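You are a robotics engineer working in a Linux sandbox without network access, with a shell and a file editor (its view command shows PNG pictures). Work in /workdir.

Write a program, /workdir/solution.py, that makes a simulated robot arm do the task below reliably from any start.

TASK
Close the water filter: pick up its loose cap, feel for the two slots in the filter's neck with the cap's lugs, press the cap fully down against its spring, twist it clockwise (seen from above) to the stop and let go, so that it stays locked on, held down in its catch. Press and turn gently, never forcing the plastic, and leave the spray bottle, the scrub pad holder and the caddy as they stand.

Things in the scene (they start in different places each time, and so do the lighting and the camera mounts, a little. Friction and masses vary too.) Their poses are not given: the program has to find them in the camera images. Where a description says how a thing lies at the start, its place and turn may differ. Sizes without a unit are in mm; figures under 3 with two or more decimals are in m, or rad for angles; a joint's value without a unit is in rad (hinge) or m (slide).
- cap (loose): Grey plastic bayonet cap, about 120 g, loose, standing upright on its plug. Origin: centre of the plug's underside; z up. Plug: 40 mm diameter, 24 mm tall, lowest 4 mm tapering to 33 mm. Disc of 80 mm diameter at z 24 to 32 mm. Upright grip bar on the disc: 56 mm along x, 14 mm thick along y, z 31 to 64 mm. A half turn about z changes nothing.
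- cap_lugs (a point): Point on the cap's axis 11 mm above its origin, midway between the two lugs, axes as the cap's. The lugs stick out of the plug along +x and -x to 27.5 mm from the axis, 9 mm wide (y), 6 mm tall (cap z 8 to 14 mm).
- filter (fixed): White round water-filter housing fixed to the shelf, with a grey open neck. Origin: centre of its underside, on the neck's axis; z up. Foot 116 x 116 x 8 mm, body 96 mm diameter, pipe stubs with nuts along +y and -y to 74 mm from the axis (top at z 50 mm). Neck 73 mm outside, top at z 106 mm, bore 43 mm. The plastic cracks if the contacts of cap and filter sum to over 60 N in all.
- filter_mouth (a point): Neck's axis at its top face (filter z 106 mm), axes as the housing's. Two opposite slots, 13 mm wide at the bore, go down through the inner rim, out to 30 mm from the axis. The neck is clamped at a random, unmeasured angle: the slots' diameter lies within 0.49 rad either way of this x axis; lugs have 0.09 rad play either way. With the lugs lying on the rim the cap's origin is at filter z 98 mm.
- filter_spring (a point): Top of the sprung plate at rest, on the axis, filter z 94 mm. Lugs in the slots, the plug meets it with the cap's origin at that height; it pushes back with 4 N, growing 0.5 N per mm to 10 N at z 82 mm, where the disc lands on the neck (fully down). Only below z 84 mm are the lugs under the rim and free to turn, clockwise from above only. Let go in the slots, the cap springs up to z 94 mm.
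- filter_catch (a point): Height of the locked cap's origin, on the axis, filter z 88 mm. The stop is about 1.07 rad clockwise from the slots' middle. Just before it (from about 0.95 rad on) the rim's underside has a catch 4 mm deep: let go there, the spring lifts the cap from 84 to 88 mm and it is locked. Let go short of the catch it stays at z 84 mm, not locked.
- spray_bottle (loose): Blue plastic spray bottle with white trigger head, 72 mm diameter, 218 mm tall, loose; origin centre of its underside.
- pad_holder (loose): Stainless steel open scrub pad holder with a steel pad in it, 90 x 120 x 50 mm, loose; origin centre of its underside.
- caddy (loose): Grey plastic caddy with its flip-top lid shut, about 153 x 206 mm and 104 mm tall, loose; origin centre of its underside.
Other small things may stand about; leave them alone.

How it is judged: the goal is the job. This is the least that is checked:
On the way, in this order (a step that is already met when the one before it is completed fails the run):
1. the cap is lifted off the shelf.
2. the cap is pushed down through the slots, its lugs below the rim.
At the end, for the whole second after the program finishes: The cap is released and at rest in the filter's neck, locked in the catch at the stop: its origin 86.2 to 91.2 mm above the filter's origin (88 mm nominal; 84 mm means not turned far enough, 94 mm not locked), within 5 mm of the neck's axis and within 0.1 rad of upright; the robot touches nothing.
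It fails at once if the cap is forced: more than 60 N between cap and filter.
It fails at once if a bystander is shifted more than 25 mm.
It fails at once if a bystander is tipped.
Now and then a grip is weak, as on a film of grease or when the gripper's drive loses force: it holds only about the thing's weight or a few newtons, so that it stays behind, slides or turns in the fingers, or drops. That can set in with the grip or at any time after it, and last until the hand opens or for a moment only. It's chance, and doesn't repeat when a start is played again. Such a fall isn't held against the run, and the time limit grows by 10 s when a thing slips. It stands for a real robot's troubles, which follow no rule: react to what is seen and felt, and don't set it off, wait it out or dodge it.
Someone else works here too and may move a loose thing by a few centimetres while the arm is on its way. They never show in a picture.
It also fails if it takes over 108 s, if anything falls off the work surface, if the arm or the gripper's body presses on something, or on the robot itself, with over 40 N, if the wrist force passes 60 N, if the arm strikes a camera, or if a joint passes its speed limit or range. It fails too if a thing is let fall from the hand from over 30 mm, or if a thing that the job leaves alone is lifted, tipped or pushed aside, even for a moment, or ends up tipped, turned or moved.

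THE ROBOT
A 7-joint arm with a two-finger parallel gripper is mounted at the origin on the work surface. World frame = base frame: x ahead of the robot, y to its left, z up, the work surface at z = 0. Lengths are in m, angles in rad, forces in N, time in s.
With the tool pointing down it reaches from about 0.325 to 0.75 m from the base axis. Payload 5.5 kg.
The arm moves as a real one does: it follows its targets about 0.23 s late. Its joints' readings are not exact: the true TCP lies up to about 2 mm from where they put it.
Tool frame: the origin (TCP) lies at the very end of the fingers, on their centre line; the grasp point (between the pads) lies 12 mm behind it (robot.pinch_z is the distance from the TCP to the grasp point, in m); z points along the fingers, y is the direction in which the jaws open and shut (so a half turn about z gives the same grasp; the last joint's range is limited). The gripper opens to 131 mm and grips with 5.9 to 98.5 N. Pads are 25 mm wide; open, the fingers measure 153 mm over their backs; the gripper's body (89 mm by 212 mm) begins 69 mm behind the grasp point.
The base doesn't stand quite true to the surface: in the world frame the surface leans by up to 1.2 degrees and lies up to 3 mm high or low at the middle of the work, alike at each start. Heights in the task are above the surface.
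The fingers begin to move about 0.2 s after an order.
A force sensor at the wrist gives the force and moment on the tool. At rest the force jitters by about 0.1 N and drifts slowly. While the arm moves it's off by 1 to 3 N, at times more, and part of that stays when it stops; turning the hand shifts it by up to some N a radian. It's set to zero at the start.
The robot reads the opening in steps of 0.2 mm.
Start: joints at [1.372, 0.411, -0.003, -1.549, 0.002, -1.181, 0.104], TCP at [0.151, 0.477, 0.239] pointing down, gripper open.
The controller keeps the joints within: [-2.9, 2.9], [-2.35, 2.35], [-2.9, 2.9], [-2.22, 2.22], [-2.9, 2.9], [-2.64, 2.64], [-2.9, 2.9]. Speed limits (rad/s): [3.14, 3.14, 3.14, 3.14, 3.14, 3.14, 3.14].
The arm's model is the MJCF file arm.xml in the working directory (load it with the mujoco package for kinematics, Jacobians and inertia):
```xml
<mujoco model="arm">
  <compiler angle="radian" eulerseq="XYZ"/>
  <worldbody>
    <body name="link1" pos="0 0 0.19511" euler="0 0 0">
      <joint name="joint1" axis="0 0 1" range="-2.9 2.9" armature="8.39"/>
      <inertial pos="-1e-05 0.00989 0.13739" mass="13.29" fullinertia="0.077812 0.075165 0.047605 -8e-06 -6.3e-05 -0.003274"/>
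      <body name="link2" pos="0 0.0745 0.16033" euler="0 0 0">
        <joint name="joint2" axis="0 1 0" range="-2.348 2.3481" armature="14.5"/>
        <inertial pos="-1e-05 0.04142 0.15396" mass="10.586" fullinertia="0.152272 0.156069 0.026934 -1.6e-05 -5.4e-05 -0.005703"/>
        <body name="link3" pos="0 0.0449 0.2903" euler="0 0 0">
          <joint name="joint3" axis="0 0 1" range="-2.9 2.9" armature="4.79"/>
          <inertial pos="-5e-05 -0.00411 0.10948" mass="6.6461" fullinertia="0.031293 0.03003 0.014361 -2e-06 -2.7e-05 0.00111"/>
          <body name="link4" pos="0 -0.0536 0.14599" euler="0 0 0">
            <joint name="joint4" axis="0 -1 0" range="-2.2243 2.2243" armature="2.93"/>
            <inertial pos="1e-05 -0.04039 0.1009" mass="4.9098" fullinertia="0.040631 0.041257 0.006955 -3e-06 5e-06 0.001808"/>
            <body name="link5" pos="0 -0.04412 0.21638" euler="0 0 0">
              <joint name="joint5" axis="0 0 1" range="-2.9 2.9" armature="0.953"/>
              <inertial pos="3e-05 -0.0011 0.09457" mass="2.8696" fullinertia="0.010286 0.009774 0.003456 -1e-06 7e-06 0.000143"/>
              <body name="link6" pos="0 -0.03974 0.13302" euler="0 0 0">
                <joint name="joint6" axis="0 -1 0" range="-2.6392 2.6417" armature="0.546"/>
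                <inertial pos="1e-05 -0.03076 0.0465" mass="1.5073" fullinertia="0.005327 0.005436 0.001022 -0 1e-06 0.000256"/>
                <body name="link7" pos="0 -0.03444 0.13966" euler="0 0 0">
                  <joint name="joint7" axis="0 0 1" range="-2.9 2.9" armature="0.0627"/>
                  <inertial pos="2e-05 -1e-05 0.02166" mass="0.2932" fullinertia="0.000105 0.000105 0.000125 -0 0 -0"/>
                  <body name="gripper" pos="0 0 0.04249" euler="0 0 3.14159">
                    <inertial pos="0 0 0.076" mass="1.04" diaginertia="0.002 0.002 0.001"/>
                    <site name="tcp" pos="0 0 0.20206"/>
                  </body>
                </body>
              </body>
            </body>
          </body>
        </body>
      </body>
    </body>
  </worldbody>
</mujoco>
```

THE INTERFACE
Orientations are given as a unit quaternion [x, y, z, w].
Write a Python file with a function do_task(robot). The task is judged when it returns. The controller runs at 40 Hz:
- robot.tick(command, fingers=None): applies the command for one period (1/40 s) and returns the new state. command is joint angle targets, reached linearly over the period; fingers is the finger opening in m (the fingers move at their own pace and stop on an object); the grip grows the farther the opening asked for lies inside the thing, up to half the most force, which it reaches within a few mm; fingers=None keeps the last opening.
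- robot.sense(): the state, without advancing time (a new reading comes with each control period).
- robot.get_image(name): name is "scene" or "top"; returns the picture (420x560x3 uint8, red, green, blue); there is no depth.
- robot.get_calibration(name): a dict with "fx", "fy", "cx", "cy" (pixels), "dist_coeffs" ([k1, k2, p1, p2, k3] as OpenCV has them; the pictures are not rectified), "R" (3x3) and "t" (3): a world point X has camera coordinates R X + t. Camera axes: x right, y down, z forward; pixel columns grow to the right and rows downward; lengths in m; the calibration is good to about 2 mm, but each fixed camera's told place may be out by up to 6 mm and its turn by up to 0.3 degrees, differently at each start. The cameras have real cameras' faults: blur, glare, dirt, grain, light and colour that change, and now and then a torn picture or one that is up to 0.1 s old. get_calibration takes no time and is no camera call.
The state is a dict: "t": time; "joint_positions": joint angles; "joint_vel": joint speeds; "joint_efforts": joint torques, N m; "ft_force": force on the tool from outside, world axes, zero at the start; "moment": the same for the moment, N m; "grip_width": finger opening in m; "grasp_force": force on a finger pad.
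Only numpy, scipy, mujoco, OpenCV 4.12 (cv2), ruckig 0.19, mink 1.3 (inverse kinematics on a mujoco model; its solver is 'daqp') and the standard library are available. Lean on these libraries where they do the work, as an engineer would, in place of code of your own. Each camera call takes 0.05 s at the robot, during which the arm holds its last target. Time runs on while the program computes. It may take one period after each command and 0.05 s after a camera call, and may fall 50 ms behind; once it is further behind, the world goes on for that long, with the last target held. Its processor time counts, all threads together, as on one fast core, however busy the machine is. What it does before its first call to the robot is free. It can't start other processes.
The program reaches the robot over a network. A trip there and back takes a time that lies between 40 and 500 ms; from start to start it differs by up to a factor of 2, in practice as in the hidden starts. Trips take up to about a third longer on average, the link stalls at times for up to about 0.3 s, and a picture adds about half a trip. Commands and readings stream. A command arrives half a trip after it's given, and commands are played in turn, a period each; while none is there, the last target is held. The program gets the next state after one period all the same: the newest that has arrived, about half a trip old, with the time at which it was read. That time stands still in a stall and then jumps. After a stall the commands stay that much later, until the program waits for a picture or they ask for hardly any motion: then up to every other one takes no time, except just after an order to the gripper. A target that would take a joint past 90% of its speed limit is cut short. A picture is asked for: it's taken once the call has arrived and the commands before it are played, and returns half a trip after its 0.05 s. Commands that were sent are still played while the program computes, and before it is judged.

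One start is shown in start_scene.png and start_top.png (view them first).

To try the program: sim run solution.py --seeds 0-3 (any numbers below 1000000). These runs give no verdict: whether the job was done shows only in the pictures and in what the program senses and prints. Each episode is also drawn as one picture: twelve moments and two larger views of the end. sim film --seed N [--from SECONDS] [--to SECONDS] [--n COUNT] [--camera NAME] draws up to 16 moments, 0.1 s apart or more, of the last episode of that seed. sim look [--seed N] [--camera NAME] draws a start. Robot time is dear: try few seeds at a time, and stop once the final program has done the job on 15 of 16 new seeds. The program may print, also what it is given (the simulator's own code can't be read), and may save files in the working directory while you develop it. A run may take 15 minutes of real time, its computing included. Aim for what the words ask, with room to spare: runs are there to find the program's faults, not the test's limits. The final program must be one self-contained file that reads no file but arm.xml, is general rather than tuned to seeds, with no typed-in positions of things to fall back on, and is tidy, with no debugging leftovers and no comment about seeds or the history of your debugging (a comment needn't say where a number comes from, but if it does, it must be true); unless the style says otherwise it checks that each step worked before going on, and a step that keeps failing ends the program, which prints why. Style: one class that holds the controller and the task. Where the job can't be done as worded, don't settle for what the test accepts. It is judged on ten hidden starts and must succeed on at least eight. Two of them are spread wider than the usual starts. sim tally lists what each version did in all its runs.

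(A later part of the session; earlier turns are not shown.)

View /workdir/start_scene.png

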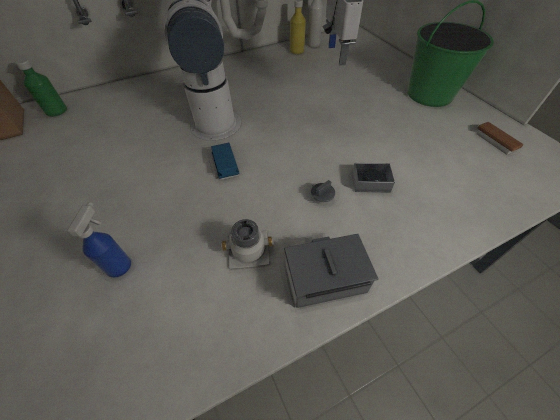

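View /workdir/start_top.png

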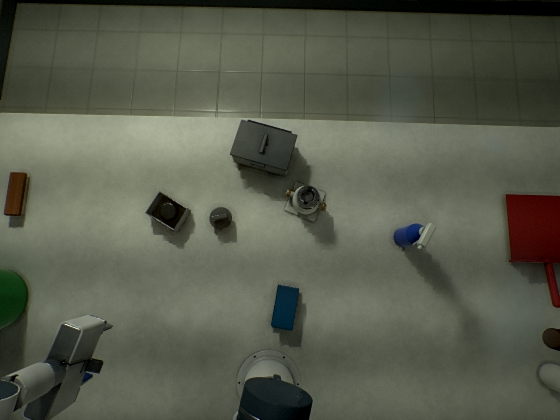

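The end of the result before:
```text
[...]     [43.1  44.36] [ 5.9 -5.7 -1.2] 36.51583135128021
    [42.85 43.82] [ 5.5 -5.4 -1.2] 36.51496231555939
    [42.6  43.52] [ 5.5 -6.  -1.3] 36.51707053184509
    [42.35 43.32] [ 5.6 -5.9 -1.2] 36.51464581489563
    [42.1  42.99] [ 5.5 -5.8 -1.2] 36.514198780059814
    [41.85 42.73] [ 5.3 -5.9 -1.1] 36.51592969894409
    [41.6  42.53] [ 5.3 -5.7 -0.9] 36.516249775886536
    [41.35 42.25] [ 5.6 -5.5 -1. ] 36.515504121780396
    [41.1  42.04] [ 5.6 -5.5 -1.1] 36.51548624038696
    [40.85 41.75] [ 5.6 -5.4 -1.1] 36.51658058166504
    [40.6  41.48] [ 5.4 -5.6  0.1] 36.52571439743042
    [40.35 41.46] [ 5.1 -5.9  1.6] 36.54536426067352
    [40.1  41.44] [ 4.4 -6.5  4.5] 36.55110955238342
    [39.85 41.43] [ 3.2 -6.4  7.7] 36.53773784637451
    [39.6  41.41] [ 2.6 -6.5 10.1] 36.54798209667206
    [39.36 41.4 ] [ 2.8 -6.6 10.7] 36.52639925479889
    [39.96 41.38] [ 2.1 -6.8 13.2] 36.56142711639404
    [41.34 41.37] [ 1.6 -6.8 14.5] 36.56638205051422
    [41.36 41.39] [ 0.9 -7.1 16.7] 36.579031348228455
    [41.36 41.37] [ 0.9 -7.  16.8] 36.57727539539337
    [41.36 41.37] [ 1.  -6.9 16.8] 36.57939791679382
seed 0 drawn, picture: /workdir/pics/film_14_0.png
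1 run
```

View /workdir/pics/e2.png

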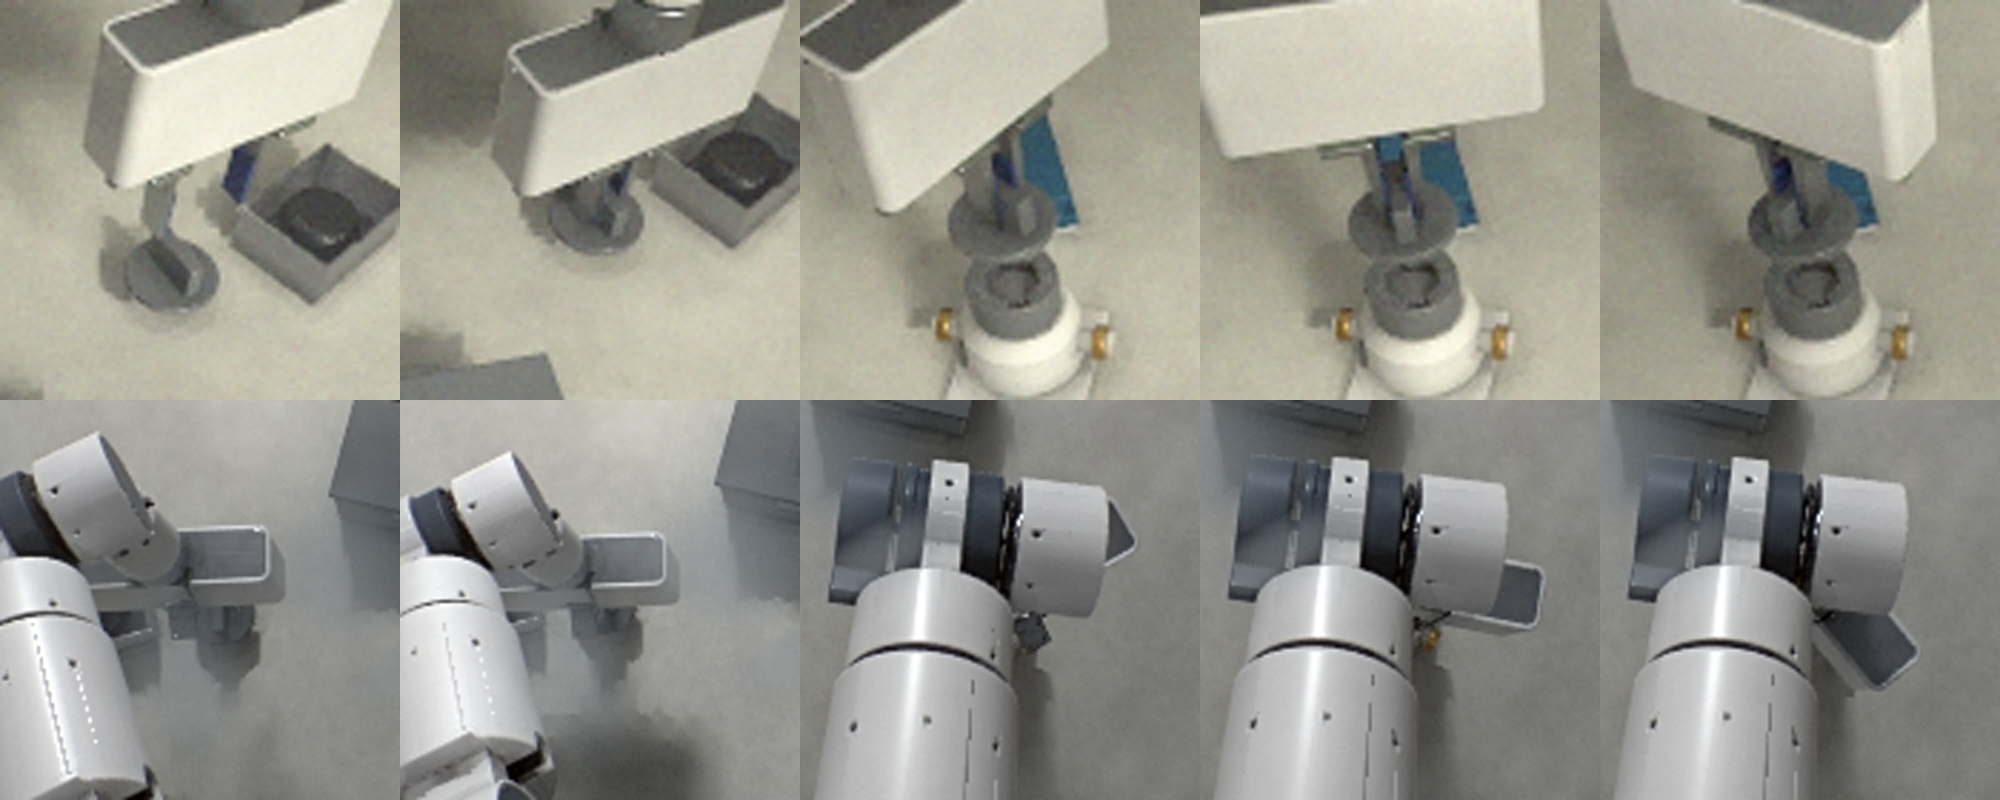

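```bash
cd /workdir; cat > solution.py <<'E'
"""Lock a bayonet cap onto a water filter.

The cameras find the cap, the neck and its slots. The held cap is then seen over the neck, which
cancels the camera's offset. The rim, the slots, the bottom, the stop and the catch are found by touch.

Lengths are in m and in the shelf's frame. A pose is (x, y, z, yaw) with the tool pointing down.
"""
import cv2
import mink
import mujoco
import numpy as np
from ruckig import InputParameter, Ruckig, Trajectory
from scipy import ndimage

DT = 1 / 40
X, Y, Z, YAW = np.eye(4)
UP = np.array([0.0, 0.0, 1.0])

# The shelf in the robot's base frame, measured by touching it with the fingertips.
SHELF_HEIGHT = 0.0007
SHELF_LEAN = (0.0095, -0.0040, 0.0)

# Round outlines: radius, bottom, top.
DISC = (0.040, 0.024, 0.032)
NECK = (0.0365, 0.078, 0.106)
BAR_WIDTH = 0.014

# Heights of the cap's origin over the filter's.
MOUTH, RIM, SPRING, CATCH, BOTTOM = 0.106, 0.098, 0.094, 0.088, 0.082
CARRY = 0.150
SLOT_RANGE, SLOT_PLAY, STOP_TURN = 0.49, 0.09, 1.07

# Heights of the fingertips: over the held cap's origin, over the shelf.
HOLD = 0.036
HOVER, TRAVEL = 0.105, 0.240
OPEN, FIRM, LOOSE = 0.066, 0.010, 0.0138

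HAND_HALF_SIZE = np.array([0.0445, 0.106])
BOTTLE_ROOM = 0.065
MAX_SKEW = 0.65
ATTEMPTS = 5


def spokes(angles):
    angles = np.asarray(angles, float)
    return np.stack([np.cos(angles), np.sin(angles), np.zeros_like(angles)], -1)


def unit(v):
    return v / np.linalg.norm(v, axis=-1, keepdims=True)


def near(angle, reference):
    """The angle, give or take half turns, that is closest to the reference."""
    return reference + (angle - reference + np.pi / 2) % np.pi - np.pi / 2


def bearing(v):
    return np.arctan2(v[1], v[0])


def shelf_grid(centre, half_x, half_y):
    """Points on the shelf 2.5 mm apart, in whole blocks of 8 by 8."""
    xs, ys = (0.0025 * np.arange(-8 * n, 8 * n + 1) for n in (round(half_x / 0.02), round(half_y / 0.02)))
    return np.stack(np.meshgrid(centre[0] + xs, centre[1] + ys, [0.0], indexing="ij"), -1)[:, :, 0]


def make_view(camera, pictures):
    """A camera's calibration together with the feature images of its pictures."""
    rgb = np.median(np.array(pictures, np.float32), axis=0)
    log = np.log(cv2.GaussianBlur(rgb.mean(2), (0, 0), 0.6) + 8)
    gx, gy = (cv2.Sobel(log, cv2.CV_32F, *d, scale=1 / 8) for d in ((1, 0), (0, 1)))
    norm = np.sqrt(gx * gx + gy * gy + 0.03 ** 2)
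    red, green, blue = cv2.split(np.log(cv2.GaussianBlur(rgb, (0, 0), 1.0) + 8))
    return dict(camera, log=log, edges=(gx / norm, gy / norm),
                brass=red - blue - cv2.blur(red - blue, (25, 25)),
                blue=blue - green - np.median(blue - green))


def project(view, points):
    p = points @ view["R"].T + view["t"]
    x, y = p[..., 0] / p[..., 2], p[..., 1] / p[..., 2]
    k1, k2, p1, p2, k3 = view["dist_coeffs"]
    r = x * x + y * y
    g = 1 + r * (k1 + r * (k2 + r * k3))
    return np.stack([view["fx"] * (x * g + 2 * p1 * x * y + p2 * (r + 2 * x * x)) + view["cx"],
                     view["fy"] * (y * g + p1 * (r + 2 * y * y) + 2 * p2 * x * y) + view["cy"]], -1)


def sample(image, uv):
    return ndimage.map_coordinates(image, [uv[..., 1], uv[..., 0]], order=1, mode="nearest")


def outline(view, origin, shape, count):
    """An upright cylinder's silhouette: points, outward directions, pixels and outward pixel normals."""
    radius, bottom, top = shape
    out = spokes(np.arange(count) * 2 * np.pi / count)
    points = origin[..., None, :] + radius * out
    points[..., 2] += np.where(np.sum((view["eye"] - points) * out, -1) > 0, bottom, top)
    uv = project(view, points)
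    along = unit(project(view, points + 1e-3 * np.cross(UP, out)) - uv)
    return points, out, uv, along[..., ::-1] * [-1, 1]


def outline_map(view, grid, shape):
    """How well the picture's edges follow a dark cylinder's silhouette, for each origin in the grid."""
    _, _, uv, normal = outline(view, grid[::8, ::8], shape, 28)
    rows, columns = np.indices(grid.shape[:2], np.float32) / 8
    total = 0
    for coarse in np.moveaxis(np.concatenate([uv, normal], -1).astype(np.float32), 2, 0):
        u, v, nx, ny = cv2.split(cv2.remap(coarse, columns, rows, cv2.INTER_LINEAR))
        gx, gy = (cv2.remap(g, u, v, cv2.INTER_LINEAR) for g in view["edges"])
        across, along = gx * nx + gy * ny, gx * ny - gy * nx
        total = total + np.where(across > 0, 1, 0.3) * across ** 2 - along ** 2
    return total / uv.shape[2]


def fit_outline(view, origin, shape):
    """Refine a cylinder's x and y by a robust fit to the nearest edges."""
    origin = np.array(origin, float)
    for reach, scale in ((0.004, 0.002), (0.003, 0.0012)):
        points, out, _, normal = outline(view, origin, shape, 48)
        steps = np.arange(-reach, reach + 1e-6, 0.00025)
        uv = project(view, points[:, None] + steps[:, None] * out[:, None])
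        rise = sample(view["log"], uv + 0.7 * normal[:, None]) - sample(view["log"], uv - 0.7 * normal[:, None])
        best = rise.argmax(1)
        weight = strength = np.clip(rise.max(1) / 0.12, 0, 1) * (best > 0) * (best < len(steps) - 1)
        design = np.c_[out[:, :2], np.ones(len(out))]
        for _ in range(8):
            x = np.linalg.solve(design.T @ (design * weight[:, None]) + np.diag([0.1, 0.1, 5]),
                                design.T @ (weight * steps[best]))
            weight = strength / (1 + ((steps[best] - design @ x) / scale) ** 2) ** 2
        origin[:2] += x[:2]
    return origin


def find_outlines(view, grid, shape, count):
    """The best places for a cylinder, as (origin, score), best first."""
    score = outline_map(view, grid, shape)
    peaks = np.argwhere(score == ndimage.maximum_filter(score, 7))
    peaks = peaks[np.argsort(-score[tuple(peaks.T)])[:count]]
    return [(fit_outline(view, grid[i, j], shape), score[i, j]) for i, j in peaks]


def bar_scores(view, origin, yaws):
    """How well the picture's edges follow those of the cap's grip bar, for each yaw."""
    x = spokes(yaws)
    y = np.cross(UP, x)
    faces = [(s * y, 0.007, x, 0.024, 10) for s in (1, -1)] + [(s * x, 0.028, y, 0.003, 2) for s in (1, -1)]
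    total = count = 0
    for side, offset, along, length, n in faces:
        for z, is_top in ((0.064, True), (0.032, False)):
            middle = origin + offset * side + z * UP
            seen = is_top | (np.sum(unit(view["eye"] - middle) * side, -1) > 0.15)
            points = middle[:, None] + np.linspace(-length, length, n)[:, None] * along[:, None]
            uv = project(view, points)
            tangent = unit(project(view, points + 1e-3 * along[:, None]) - uv)
            normal = tangent[..., ::-1] * [1, -1]
            uv = uv + np.array([-0.5, 0, 0.5])[:, None, None, None] * normal
            across, lengthwise = (
                np.tanh(abs(sample(view["log"], uv + 0.8 * d) - sample(view["log"], uv - 0.8 * d)) / 0.2)
                for d in (normal, tangent))
            total = total + seen * (across - lengthwise).sum(-1).max(0)
            count = count + seen * n
    return total / count


def nut_scores(view, origin, yaws):
    """How brassy the picture is where the filter's two nuts would be, for each yaw."""
    arm = 0.067 * np.cross(UP, spokes(yaws))
    nuts = origin + np.array([arm, -arm]) + 0.038 * UP
    return np.clip(sample(view["brass"], project(view, nuts)), 0, 0.6).sum(0)


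def slot_scores(view, origin, yaws):
    """How dark the neck's rim is at both ends of a diameter, for each yaw."""
    x = spokes(yaws)
    y = np.cross(UP, x)
    points = np.array([origin + s * r * x + w * y + 0.105 * UP
                       for s in (1, -1) for r in (0.023, 0.025, 0.027) for w in (-0.004, 0, 0.004)])
    return -sample(view["log"], project(view, points)).mean(0)


def locate(views, grid, shape, yaw_scores):
    """The best match for a round thing on which all the views agree: score, origin in each view, yaw."""
    yaws = np.linspace(0, np.pi, 72, endpoint=False)
    found = [find_outlines(view, grid, shape, 25 if len(views) > 1 else 4) for view in views]
    groups = [[a] for a in found[0]]
    for others in found[1:]:
        groups = [g + [b] for g in groups for b in others if np.linalg.norm(g[0][0] - b[0]) < 0.03]
    best = (0.0, None, None)
    for group in groups:
        scores = np.mean([q + yaw_scores(view, p, yaws) for view, (p, q) in zip(views, group)], 0)
        if scores.max() > best[0]:
            best = (scores.max(), np.array([p for p, _ in group]), yaws[scores.argmax()])
    return best


def find_bottle(views, grid):
    """The foot of the upright blue body that all the views show, or None."""
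    axis = grid[::2, ::2, None] + np.linspace(0.02, 0.13, 6)[:, None] * UP
    score = np.min([np.clip(sample(v["blue"], project(v, axis)), 0, 0.4).mean(-1) for v in views], 0)
    if score.max() < 0.15:
        return None
    blobs, _ = ndimage.label(score > 0.8 * score.max())
    return grid[::2, ::2][blobs == blobs.flat[score.argmax()]].mean(0)


class FilterCloser:
    """The arm's controller and the task. A step that fails raises RuntimeError with the reason."""

    def __init__(self, robot):
        self.robot = robot
        self.model = mujoco.MjModel.from_xml_path("arm.xml")
        self.data = mujoco.MjData(self.model)
        self.ik = mink.Configuration(self.model)
        self.tool_task = mink.FrameTask("tcp", "site", position_cost=1.0, orientation_cost=1.0)
        self.elbow_task = mink.PostureTask(self.model, cost=[0, 0, 3e-3, 0, 0, 0, 0])
        self.elbow_task.set_target(np.zeros(7))
        self.limits = [mink.ConfigurationLimit(self.model, min_distance_from_limits=0.05)]
        self.shelf = mink.SE3.from_rotation_and_translation(mink.SO3.exp(np.array(SHELF_LEAN)), SHELF_HEIGHT * UP)
        self.lean = self.shelf.rotation().as_matrix()
        self.cameras = {name: self.shelf_camera(name) for name in ("scene", "top")}
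        self.work_area = shelf_grid((0.54, 0.0), 0.30, 0.54)

        self.state = robot.sense()
        self.ik.update(self.state["joint_positions"])
        self.target = self.home = self.pose = self.tool_pose(self.ik.q, 0.0)
        self.history = []
        self.tare_yaw, self.tare_load, self.turning_bias = self.home[3], np.zeros(4), np.zeros(2)
        self.holding = False

    # Controller

    def shelf_camera(self, name):
        camera = dict(self.robot.get_calibration(name))
        rotation = np.asarray(camera["R"])
        camera["R"], camera["t"] = rotation @ self.lean, camera["t"] + rotation @ self.shelf.translation()
        camera["eye"] = -camera["R"].T @ camera["t"]
        return camera

    def tool_pose(self, joints, yaw_hint):
        self.data.qpos[:] = joints
        mujoco.mj_kinematics(self.model, self.data)
        yaw = bearing(self.lean.T @ self.data.site_xmat[0].reshape(3, 3)[:, 0])
        yaw += 2 * np.pi * round((yaw_hint - yaw) / (2 * np.pi))
        return np.r_[self.lean.T @ (self.data.site_xpos[0] - self.shelf.translation()), yaw]

    def step(self, target, fingers=None):
        """Command a tool pose for one period and take in the new readings."""
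        self.target = np.array(target, float)
        rotation = mink.SO3.from_z_radians(target[3]) @ mink.SO3.from_x_radians(np.pi)
        self.tool_task.set_target(self.shelf @ mink.SE3.from_rotation_and_translation(rotation, self.target[:3]))
        for _ in range(2):
            change = mink.solve_ik(self.ik, [self.tool_task, self.elbow_task], 1.0, "daqp", 1e-8, limits=self.limits)
            self.ik.integrate_inplace(change, 1.0)
        self.state = self.robot.tick(self.ik.q, fingers)
        self.pose = self.tool_pose(self.state["joint_positions"], target[3])
        self.history.append(np.r_[self.state["ft_force"], self.state["moment"][2]])

    def wait(self, seconds, fingers=None):
        for _ in range(round(seconds / DT)):
            self.step(self.target, fingers)

    def settle(self):
        """Wait until the arm has caught up with its target."""
        for _ in range(round(1.5 / DT)):
            self.step(self.target)
            if np.all(abs(self.pose - self.target) < [0.0005, 0.0005, 0.0005, 0.005]):
                break

    def move(self, goal, speed=0.3, fingers=None, check=None):
        """Move smoothly through free space; check is called each period."""
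        plan, path = InputParameter(4), Trajectory(4)
        plan.current_position, plan.target_position = list(self.target), list(goal)
        plan.max_velocity = [speed] * 3 + [1.3]
        plan.max_acceleration = [0.7] * 3 + [3.5]
        plan.max_jerk = [4.0] * 3 + [20.0]
        Ruckig(4).calculate(plan, path)
        for t in np.arange(DT, path.duration + 2 * DT, DT):
            self.step(path.at_time(min(t, path.duration))[0], fingers)
            if check:
                check()

    def rise(self, height, fingers=None):
        self.move(self.target + max(0.0, height - self.target[2]) * Z, fingers=fingers)

    def tare(self):
        """Zero the load, with the hand at rest and touching nothing."""
        self.wait(0.25)
        self.tare_yaw, self.tare_load = self.pose[3], np.mean(self.history[-8:], 0)
        self.rests.append((self.tare_yaw, self.tare_load))
        # The sensor's sideways offset turns with the hand; its torque offset grows with the yaw.
        yaws, loads = (np.array(v) for v in zip(*self.rests))
        turn = np.exp(1j * yaws) - np.exp(1j * yaws).mean()
        self.turning_bias = (np.vdot(turn, loads[:, 0] + 1j * loads[:, 1]) / (np.vdot(turn, turn) + 1e-3),
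                             (yaws - yaws.mean()) @ loads[:, 3] / (len(yaws) * yaws.var() + 1e-3))

    @property
    def load(self):
        """Force on the hand and torque about the vertical, since the last tare."""
        sideways = self.turning_bias[0] * (np.exp(1j * self.pose[3]) - np.exp(1j * self.tare_yaw))
        torque = self.turning_bias[1] * (self.pose[3] - self.tare_yaw)
        return np.mean(self.history[-2:], 0) - self.tare_load - [sideways.real, sideways.imag, 0, torque]

    def check_grip(self):
        width = self.state["grip_width"]
        if width < BAR_WIDTH - 0.002:
            self.holding = False
            raise RuntimeError("the cap slipped out of the fingers")
        if width > BAR_WIDTH + 0.002:
            raise RuntimeError("the cap turned in the fingers")

    def feel(self, axis, goal, speed, until, press=None):
        """Move the held cap along one axis, about its own centre, giving way to sideways forces.

        Returns the cap's measured pose as soon as until(load) holds, or None on reaching the goal.
        With press, the height is adjusted to keep about that much force on the cap.
        """
        cap = self.cap_at(self.target)
        lag = 0.0
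        while abs(goal - cap @ axis) > 1e-9:
            cap += np.clip(goal - cap @ axis, -speed * DT, speed * DT) * axis
            load = self.load
            push = np.hypot(*load[:2])
            excess = max(0.0, push - 1.5 - 0.25 * abs(load[2]))
            cap[:2] += DT * min(0.0003 * excess, 0.002) * load[:2] / max(push, 1e-9)
            if press:
                cap[2] += DT * np.clip(0.00006 * (load[2] - press), -0.0004, 0.0004)
            self.step(self.tool_at(cap))
            self.check_grip()
            if until(self.load):
                return self.cap_at(self.pose)
            if np.linalg.norm(self.load[:3]) > 28 or abs(self.load[3]) > 0.6:
                self.step(self.pose)
                raise RuntimeError("the cap is jammed")
        return None

    def cap_at(self, tool):
        return tool + np.r_[self.offset * spokes(tool[3]) - self.hold * UP, 0]

    def tool_at(self, cap):
        return cap - np.r_[self.offset * spokes(cap[3]) - self.hold * UP, 0]

    def set_cap(self, axis, value):
        """Put the held cap's target at a value along one axis, in one period."""
        cap = self.cap_at(self.target)
        self.step(self.tool_at(cap + (value - cap @ axis) * axis))

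    def view(self, name, count):
        return make_view(self.cameras[name], [self.robot.get_image(name) for _ in range(count)])

    # Looking

    def survey(self):
        """With the arm out of the way, find the filter, its slots, the bottle and the cap."""
        for _ in range(3):
            views = [self.view("scene", 3), self.view("top", 3)]
            score, origins, yaw = locate(views, self.work_area, NECK, nut_scores)
            if score > 1.0:
                break
        else:
            raise RuntimeError("the filter is not to be seen")
        self.filter_in_scene, self.filter = origins[0], origins.mean(0)
        self.filter_yaw = near(yaw, bearing(self.filter) + 0.2)
        yaws = self.filter_yaw + np.linspace(-SLOT_RANGE - 0.15, SLOT_RANGE + 0.15, 65)
        self.slot_yaw = yaws[sum(slot_scores(v, p, yaws) for v, p in zip(views, origins)).argmax()]
        return views

    def find_cap(self, views):
        self.bottle = find_bottle(views, self.work_area)
        score, origins, yaw = locate(views, self.work_area, DISC, bar_scores)
        if score < 0.85:
            raise RuntimeError("the cap is not to be seen standing on the shelf")
        self.cap, self.cap_yaw = origins.mean(0), yaw
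        self.cap_in_scene = origins[0]

    def cap_has_moved(self):
        """Look past the hovering hand and follow the cap if it is not where it was."""
        views = [self.view("scene", 1)]
        score, origins, yaw = locate(views, shelf_grid(self.cap_in_scene, 0.08, 0.08), DISC, bar_scores)
        if score < 0.6:
            raise RuntimeError("the cap is not to be seen under the hand")
        shift = origins[0] - self.cap_in_scene
        if np.linalg.norm(shift) < 0.005:
            return False
        self.cap, self.cap_yaw, self.cap_in_scene = self.cap + shift, yaw, origins[0]
        return True

    def see_held_cap(self, count):
        """Where the scene camera sees the cap, less where it would be if centred in the hand."""
        view = self.view("scene", count)
        expected = self.target[:3] - HOLD * UP
        grid = shelf_grid(expected + self.filter_in_scene - self.filter, 0.04, 0.04) + expected[2] * UP
        origin, score = find_outlines(view, grid, DISC, 1)[0]
        return (origin - expected)[:2] if score > 0.3 else None

    def facing_camera(self, point):
        return bearing(self.cameras["scene"]["eye"] - point)

    # The task

    def bottle_gap(self, yaws):
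        """Distance from the bottle's axis to the gripper's body, with the hand over the cap."""
        if self.bottle is None:
            return np.full(len(yaws), np.inf)
        x = spokes(yaws)
        local = np.stack([x @ (self.bottle - self.cap), np.cross(UP, x) @ (self.bottle - self.cap)], -1)
        return np.linalg.norm(np.maximum(abs(local) - HAND_HALF_SIZE, 0), axis=-1)

    def free_yaws(self):
        """The range of hand yaws at the cap that keeps the gripper's body off the bottle."""
        if self.bottle is None or np.linalg.norm(self.bottle - self.cap) > np.hypot(*HAND_HALF_SIZE) + BOTTLE_ROOM:
            return np.linspace(-np.pi / 2, np.pi / 2, 181) + self.facing_camera(self.cap)
        yaws = bearing(self.bottle - self.cap) + np.linspace(-np.pi / 2, np.pi / 2, 181)
        gap = self.bottle_gap(yaws)
        return yaws[gap >= min(BOTTLE_ROOM, gap.max() - 0.005)]

    def pick(self):
        """Take the cap by its bar and lift it."""
        for _ in range(4):
            yaws = self.free_yaws()
            skews = near(self.cap_yaw, yaws) - yaws
            best = abs(skews).argmin()
            above = np.r_[self.cap[:2], TRAVEL, yaws[best]]
            if np.linalg.norm(above[:2] - self.target[:2]) > 0.06 or len(yaws) < 181:
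                if abs(above - self.target)[[0, 1, 3]].max() > 0.01:
                    self.rise(TRAVEL)
                    self.move(above, fingers=OPEN)
            self.move(above + (HOVER - TRAVEL) * Z, fingers=OPEN)
            self.wait(0.2)
            if not self.cap_has_moved():
                break
        else:
            raise RuntimeError("the cap keeps moving")
        self.tare()
        self.move(above + (HOLD - TRAVEL) * Z, speed=0.06, check=self.check_clear)
        self.settle()
        self.close_fingers()
        self.shelf_yaw, self.shelf_sight = self.target[3], self.see_held_cap(1)
        self.shelf_pose = self.target
        self.move(self.target + CARRY * Z, speed=0.2, check=self.check_grip)

    def check_clear(self):
        if self.load[2] > 8:
            self.step(self.pose + 0.002 * Z)
            raise RuntimeError("the fingers came down on something")

    def close_fingers(self):
        self.offset, self.hold = 0.0, HOLD
        self.wait(0.5, FIRM)
        for _ in range(round(1.5 / DT)):
            self.step(self.target)
            if self.state["grip_width"] < BAR_WIDTH + 0.0005:
                break
        self.wait(0.2)
        self.check_grip()
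        self.holding = True

    def aim(self):
        """Show the cap to the scene camera over the neck at two yaws; returns the neck's x and y."""
        facing = self.facing_camera(self.filter)
        yaws = sorted((facing - 0.6, facing + 0.6), key=lambda yaw: -abs(yaw - self.slot_yaw))
        design, sights = [], []
        for yaw in yaws:
            self.move(np.r_[self.filter[:2], CARRY + HOLD, yaw], check=self.check_grip)
            self.settle()
            self.tare()
            sight = self.see_held_cap(2)
            if sight is None:
                raise RuntimeError("the cap is not to be seen upright in the hand")
            design.append(np.c_[np.eye(2), spokes(yaw)[:2]])
            sights.append(sight)
        *camera_error, self.offset = np.linalg.lstsq(np.vstack(design), np.hstack(sights))[0]
        self.note("aim", np.array(sights) * 1e3, np.array(camera_error) * 1e3, self.offset * 1e3,
                  None if self.shelf_sight is None else (self.shelf_sight - self.offset * spokes(self.shelf_yaw)[:2]) * 1e3)
        return self.filter_in_scene[:2] - camera_error

    def land(self, neck):
        """Lower the plug into the bore until the lugs lie on the rim, a little short of the slots."""
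        self.move(self.tool_at(np.r_[neck, MOUTH + 0.007, self.slot_yaw + 0.25]), check=self.check_grip)
        self.settle()
        self.tare()
        touch = (self.feel(Z, RIM + 0.002, 0.0025, lambda load: load[2] > 2.5)
                 if True else None)
        if touch is None:
            touch = self.feel(Z, SPRING - 0.003, 0.0015, lambda load: load[2] > 2.5)
        self.note("land", touch, self.load)
        self.set_cap(Z, touch[2] - 0.0002)
        self.wait(0.8)
        self.hold += touch[2] - RIM

    def find_slots(self):
        """Turn the lugs over the rim under a light load until they drop, and centre them in the slots."""
        drop = self.feel(YAW, self.slot_yaw - 0.3, 0.1, lambda load: load[2] < 1.5, press=5.0)
        self.note("slot", drop, self.slot_yaw)
        self.slot_yaw = drop[3] - SLOT_PLAY + 0.02
        self.feel(YAW, self.slot_yaw, 0.3, lambda load: False)

    def press(self):
        hard = lambda load: load[2] > 13
        self.feel(Z, RIM - 0.002, 0.002, hard)
        self.feel(Z, BOTTOM + 0.002, 0.005, hard)
        touch = self.feel(Z, BOTTOM - 0.006, 0.0012, hard)
        self.note("press", touch, self.load)
        self.hold += touch[2] - BOTTOM
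        self.set_cap(Z, BOTTOM + 0.0002)
        self.wait(0.5)

    def twist(self):
        stopped = lambda load: load[3] > 0.15
        touch = self.feel(YAW, self.slot_yaw - 0.2, 0.12, stopped)
        if touch is None:
            touch = self.feel(YAW, self.slot_yaw - STOP_TURN + 0.12, 0.35, stopped)
        if touch is None:
            touch = self.feel(YAW, self.slot_yaw - STOP_TURN - 0.2, 0.04, stopped)
        self.note("twist", touch, self.slot_yaw - touch[3], self.load)
        self.set_cap(YAW, touch[3] + 0.02)
        self.wait(0.5)

    def let_up(self):
        touch = self.feel(Z, CATCH + 0.004, 0.002, lambda load: load[2] < 2)
        self.note("catch", touch, self.load)
        self.set_cap(Z, touch[2] - 0.0005)
        self.wait(0.5)
        self.wait(1.0, 0.04)
        self.rise(TRAVEL)

    def note(self, *what):
        pass

    def run(self):
        self.rests = [(self.home[3], np.zeros(4))]
        self.find_cap(self.survey())
        self.pick()
        self.land(self.aim())
        self.find_slots()
        self.press()
        self.twist()
        self.let_up()


def do_task(robot):
    FilterCloser(robot).run()
E
cat > devtail.py <<'E'

import pickle,time,traceback,sys
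np.set_printoptions(precision=4,suppress=True,linewidth=170)
class Dev(FilterCloser):
    def __init__(s,robot):
        s.L=[];s.V=[];super().__init__(robot)
    def note(s,*w): print(f"{s.state['t']:.1f}",*w)
    def step(s,t,f=None):
        super().step(t,f);fr=sys._getframe(1);n=[]
        while fr and fr.f_code.co_name!='run': n.append(fr.f_code.co_name);fr=fr.f_back
        s.L.append(('/'.join(n[::-1]),np.r_[s.state['t'],s.target,s.pose,s.load,s.state['grip_width'],s.state['grasp_force'],s.state['moment']]))
    def view(s,name,count):
        P=[s.robot.get_image(name) for _ in range(count)];s.V.append((s.state['t'],name,s.target.copy(),P));return make_view(s.cameras[name],P)
def do_task(robot):
    d=Dev(robot)
    try: d.run()
    except Exception: print(traceback.format_exc()[-600:])
    k=time.time_ns();print('LOG',k)
    pickle.dump(dict(L=d.L,V=d.V,cam=d.cameras,A={a:b for a,b in vars(d).items() if isinstance(b,(float,np.ndarray)) and np.size(b)<9}),open(f'/workdir/logs/{k}.pkl','wb'))
E
mkdir -p logs; cat > go.sh <<'E'
cd /workdir; cat solution.py devtail.py $2 > dev.py; sim run dev.py --seeds $1 > log.txt
python - <<'P'
import re,os
t=open('log.txt').read()
for blk in re.split(r'(?m)^(?=seed \d+:)',t):
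    m=re.match(r'seed (\d+):',blk);k=re.search(r'LOG (\d+)',blk)
    if m and k: os.replace(f'logs/{k[1]}.pkl',f'logs/s{m[1]}.pkl')
P
grep -v LOG log.txt | sed 's/(forces smoothed.*limit)//'
E
cat > tr.py <<'E'
import pickle,sys,numpy as np
D=pickle.load(open(f'logs/s{sys.argv[1]}.pkl','rb'));a,b,n=float(sys.argv[2]),float(sys.argv[3]),int(sys.argv[4])
for tag,r in [l for l in D['L'] if a<=l[1][0]<=b][::n]:
    print(f"{r[0]:.2f} {tag[-22:]:22} cmd {r[1]*1e3:.1f} {r[2]*1e3:.1f} {r[3]*1e3:.2f} {r[4]:.3f} | z {r[7]*1e3:.2f} {r[8]:.3f} | F {r[9]:.1f} {r[10]:.1f} {r[11]:.1f} T {r[12]:.3f} w {r[13]*1e3:.1f} {r[14]:.0f}")
E
bash go.sh 0
```

```text
seed 0: ran (16.95 s, 0.46 s of it while the program computed)
  peaks : {'wrist_N': 3.27, 'joint_speed': 0.26}
  printed:
    Traceback (most recent call last):
      File "/workdir/dev.py", line 560, in do_task
        try: d.run()
             ~~~~~^^
      File "/workdir/dev.py", line 536, in run
        self.land(self.aim())
                  ~~~~~~~~^^
      File "/workdir/dev.py", line 471, in aim
        raise RuntimeError("the cap is not to be seen upright in the hand")
    RuntimeError: the cap is not to be seen upright in the hand
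    
seed 0 drawn, picture: /workdir/pics/film_15_0.png
1 run
```

```bash
cd /workdir; cat > held.py <<'E'
import pickle,sys,cv2,numpy as np
from solution import *
T=[]
for s in sys.argv[1:]:
  D=pickle.load(open(f'logs/s{s}.pkl','rb'));R=[]
  for t,n,p,P in D['V'][2:]:
    if n!='scene' :continue
    v=make_view(D['cam'][n],P);e=p[:3]-HOLD*UP
    if .09<p[2]<.12:e[2]=0
    f=find_outlines(v,shelf_grid(e,.04,.04)+e[2]*UP,DISC,2);print(s,t,p.round(3),[(((o-e)*1e3).round(1)[:2],round(q,2)) for o,q in f])
    u0=project(v,e+.03*UP).round().astype(int)-40;c=np.mean(P,0)[u0[1]:u0[1]+80,u0[0]:u0[0]+80]
    if c.shape[:2]!=(80,80):continue
    c=cv2.resize((c/c.max()*255).astype('u1'),(400,400),interpolation=cv2.INTER_CUBIC)
    for u in outline(v,f[0][0],DISC,24)[2]:cv2.circle(c,tuple(((u-u0+.5)*5).round().astype(int).tolist()),1,(255,0,0),-1)
    R.append(c)
  T.append(np.hstack((R+[np.zeros((400,400,3),'u1')]*5)[:5]))
cv2.imwrite('pics/held.png',np.vstack(T)[...,::-1])
E
python held.py 0; python tr.py 0 6 17 12
```

View /workdir/pics/held.png

```text
0 6.325 [0.593 0.239 0.105 0.048] [(array([-5.5,  0.6]), np.float64(0.73)), (array([-16.4, -22. ]), np.float64(0.56))]
0 10.3083 [0.593 0.239 0.036 0.048] [(array([-6.7,  3.4]), np.float64(0.64)), (array([-13.6, -21.4]), np.float64(0.48))]
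0 14.8417 [ 0.451 -0.114  0.186  0.422] [(array([-36.2,  20. ]), np.float64(0.21)), (array([-7.9,  2.2]), np.float64(0.2))]
6.01 pick/move              cmd 592.9 239.1 105.58 0.048 | z 173.50 0.049 | F 6.2 -4.9 0.8 T -0.065 w 65.9 0
6.30 pick/wait              cmd 592.9 239.1 105.00 0.048 | z 119.42 0.048 | F 4.6 -6.1 -0.8 T -0.062 w 65.9 0
6.93 pick/move              cmd 592.9 239.1 104.99 0.048 | z 105.17 0.048 | F -0.1 0.2 0.1 T -0.001 w 65.9 0
7.25 pick/move              cmd 592.9 239.1 92.85 0.048 | z 105.05 0.047 | F 0.2 0.0 -0.2 T -0.004 w 65.9 0
7.55 pick/move              cmd 592.9 239.1 74.85 0.048 | z 99.13 0.047 | F 0.6 0.3 0.1 T -0.009 w 65.9 0
7.85 pick/move              cmd 592.9 239.1 56.85 0.048 | z 83.21 0.047 | F 0.5 -0.1 0.1 T -0.006 w 65.9 0
8.15 pick/move              cmd 592.9 239.1 39.13 0.048 | z 65.46 0.047 | F -0.3 -0.3 0.1 T -0.008 w 65.9 0
8.45 pick/settle            cmd 592.9 239.1 36.00 0.048 | z 47.55 0.047 | F -0.2 -0.3 0.3 T -0.007 w 65.9 0
8.75 pick/settle            cmd 592.9 239.1 36.00 0.048 | z 37.27 0.047 | F 0.4 -0.2 -0.0 T -0.006 w 65.9 0
9.02 pick/settle            cmd 592.9 239.1 36.00 0.048 | z 36.42 0.047 | F 0.0 -0.3 0.2 T -0.003 w 65.9 0
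9.35 pick/settle            cmd 592.9 239.1 36.00 0.048 | z 36.12 0.047 | F 0.1 -0.5 0.1 T -0.004 w 65.9 0
9.62 ick/close_fingers/wait cmd 592.9 239.1 36.00 0.048 | z 36.06 0.048 | F 0.1 -0.4 0.1 T -0.001 w 65.9 0
9.93 pick/close_fingers     cmd 592.9 239.1 36.00 0.048 | z 36.07 0.047 | F -0.1 -0.6 -0.0 T -0.007 w 53.2 0
10.24 ick/close_fingers/wait cmd 592.9 239.1 36.00 0.048 | z 36.06 0.048 | F 0.2 -0.5 0.4 T -0.011 w 13.8 49
10.90 pick/move              cmd 592.9 239.1 43.51 0.048 | z 36.09 0.048 | F 0.3 -0.4 0.5 T -0.002 w 13.8 49
11.20 pick/move              cmd 592.9 239.1 94.93 0.048 | z 36.09 0.048 | F 0.4 -0.3 0.1 T -0.012 w 13.8 49
11.49 pick/move              cmd 592.9 239.1 154.65 0.048 | z 62.06 0.048 | F 0.2 -0.1 -3.5 T -0.001 w 13.8 49
11.81 pick/move              cmd 592.9 239.1 185.58 0.048 | z 121.92 0.048 | F -0.4 -0.8 -1.3 T -0.008 w 13.8 49
12.12 aim/move               cmd 589.3 235.5 186.00 0.064 | z 173.07 0.049 | F 0.6 -0.4 -0.6 T -0.009 w 13.8 49
12.42 aim/move               cmd 562.1 185.7 186.00 0.135 | z 184.03 0.049 | F -0.7 0.0 -1.9 T -0.007 w 13.8 49
12.70 aim/move               cmd 533.1 97.1 186.00 0.207 | z 186.43 0.096 | F -0.1 -0.2 -1.4 T -0.009 w 13.8 49
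13.02 aim/move               cmd 504.2 7.1 186.00 0.279 | z 188.23 0.169 | F 0.5 -1.6 -1.8 T -0.008 w 13.8 49
13.31 aim/move               cmd 475.3 -77.8 186.00 0.350 | z 188.93 0.238 | F 0.2 -0.2 -2.3 T 0.002 w 13.8 49
13.62 aim/move               cmd 451.9 -113.6 186.00 0.418 | z 189.19 0.311 | F -0.1 -0.1 -2.9 T 0.003 w 13.8 49
13.92 aim/settle             cmd 451.1 -114.4 186.00 0.422 | z 189.12 0.379 | F -0.8 -1.8 -1.7 T 0.000 w 13.8 49
14.22 aim/settle             cmd 451.1 -114.4 186.00 0.422 | z 187.76 0.416 | F 0.0 -0.3 -1.4 T 0.001 w 13.8 49
14.51 aim/settle             cmd 451.1 -114.4 186.00 0.422 | z 186.69 0.421 | F 0.1 -0.3 -1.1 T 0.001 w 13.8 49
14.79 aim/tare/wait          cmd 451.1 -114.4 186.00 0.422 | z 186.43 0.422 | F 0.2 -0.3 -1.5 T 0.002 w 13.8 49
```

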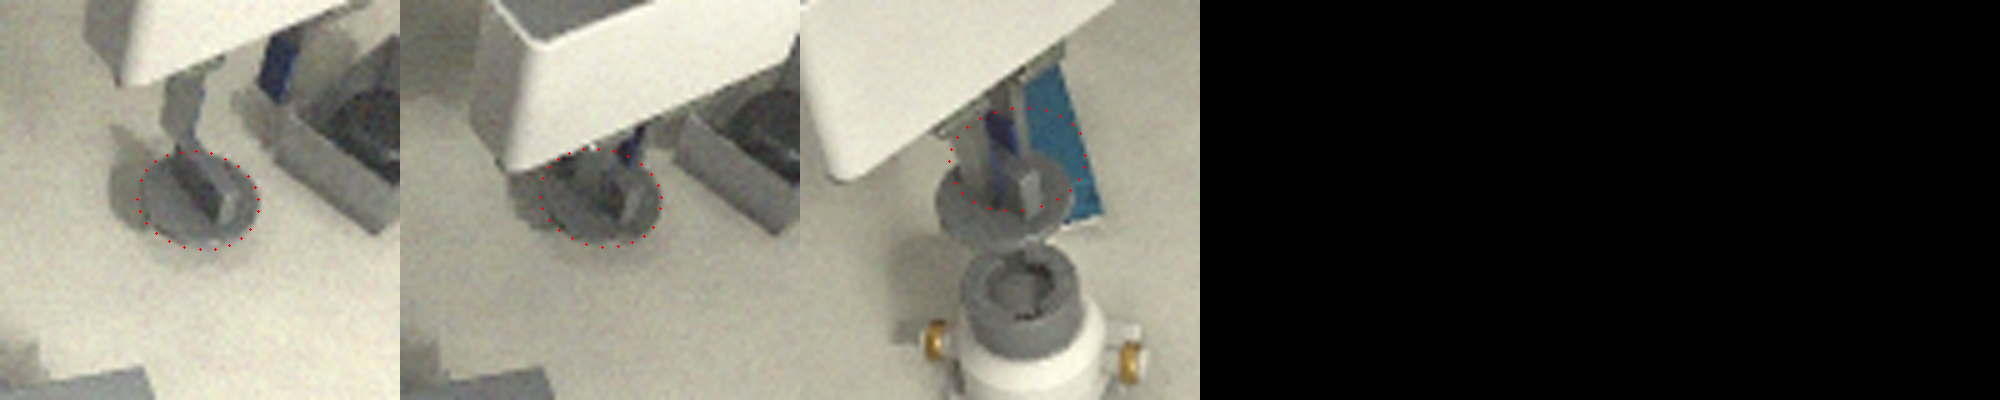

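```bash
cd /workdir; python - <<'E'
s=open('solution.py').read()
s=s.replace("CARRY = 0.150","CARRY = 0.140")
s=s.replace('''    def aim(self):
        """Show the cap to the scene camera over the neck at two yaws; returns the neck's x and y."""
        facing = self.facing_camera(self.filter)
''','''    def choose_viewing_spot(self, scene):
        """A place near the filter where the scene camera will see the held cap against the bare shelf."""
        spots = shelf_grid(self.filter, 0.16, 0.16)[::4, ::4].reshape(-1, 3)
        ring = np.concatenate([r * spokes(np.linspace(0, 2 * np.pi, 24)) for r in (0.03, 0.042, 0.054)])
        behind = sample(scene["log"], project(scene, spots[:, None] + ring + (CARRY + DISC[1]) * UP))
        cost = behind.std(1) + 0.3 * (behind.max() - behind.mean(1)) + np.linalg.norm(spots - self.filter, axis=1)
        cost += abs(np.linalg.norm(spots, axis=1) - 0.53) > 0.15
        if self.bottle is not None:
            cost += np.linalg.norm(spots - self.bottle, axis=1) < 0.17
        return spots[cost.argmin()]

    def aim(self):
        """Show the cap to the scene camera beside the neck at two yaws; returns the neck's x and y."""
        facing = self.facing_camera(self.spot)
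''')
s=s.replace("self.move(np.r_[self.filter[:2], CARRY + HOLD, yaw]","self.move(np.r_[self.spot[:2], CARRY + HOLD, yaw]")
s=s.replace('''        self.cap_in_scene = origins[0]

''','''        self.cap_in_scene = origins[0]
        self.spot = self.choose_viewing_spot(views[0])

''')
s=s.replace('''        self.move(self.tool_at(np.r_[neck, MOUTH + 0.007, self.slot_yaw + 0.25]), check=self.check_grip)
''','''        for height in (CARRY, MOUTH + 0.007):
            self.move(self.tool_at(np.r_[neck, height, self.slot_yaw + 0.25]), check=self.check_grip)
''')
open('solution.py','w').write(s)
E
bash go.sh 0; python held.py 0
```

View /workdir/pics/held.png

```text
seed 0: ran (42.4 s, 0.47 s of it while the program computed)
  peaks : {'wrist_N': 17.79, 'joint_speed': 0.41}
  printed:
    17.3 aim [[-7.2572  0.7583]
     [-6.6333  2.7593]] [-8.3809  2.2875] 1.8536646333097244 [-8.7109  3.1303]
    25.4 land [ 0.4557 -0.1173  0.1026  0.0462] [-1.5844  1.1707  2.5729  0.0091]
    26.3 slot [ 0.455  -0.1169  0.0963  0.0462] -0.2035987755982983
    28.4 press [ 0.4555 -0.1174  0.0972 -0.0257] [-10.4532   4.887   14.1845  -0.0383]
    Traceback (most recent call last):
      File "/workdir/dev.py", line 573, in do_task
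        try: d.run()
             ~~~~~^^
      File "/workdir/dev.py", line 552, in run
        self.twist()
        ~~~~~~~~~~^^
      File "/workdir/dev.py", line 530, in twist
        self.note("twist", touch, self.slot_yaw - touch[3], self.load)
                                                  ~~~~~^^^
    TypeError: 'NoneType' object is not subscriptable
    
seed 0 drawn, picture: /workdir/pics/film_16_0.png
1 run
0 6.3333 [0.593 0.239 0.105 0.048] [(array([-5. ,  0.8]), np.float64(0.76)), (array([-16.2, -21.9]), np.float64(0.57))]
0 10.3083 [0.593 0.239 0.036 0.048] [(array([-6.6,  3.2]), np.float64(0.64)), (array([-10.9, -21.4]), np.float64(0.48))]
0 14.2583 [ 0.441  0.006  0.176 -0.953] [(array([-7.3,  0.8]), np.float64(0.7)), (array([-37.1,  32.7]), np.float64(0.06))]
0 17.3083 [0.441 0.006 0.176 0.247] [(array([-6.7,  2.8]), np.float64(0.69)), (array([-36.7,  12.3]), np.float64(0.09))]
```

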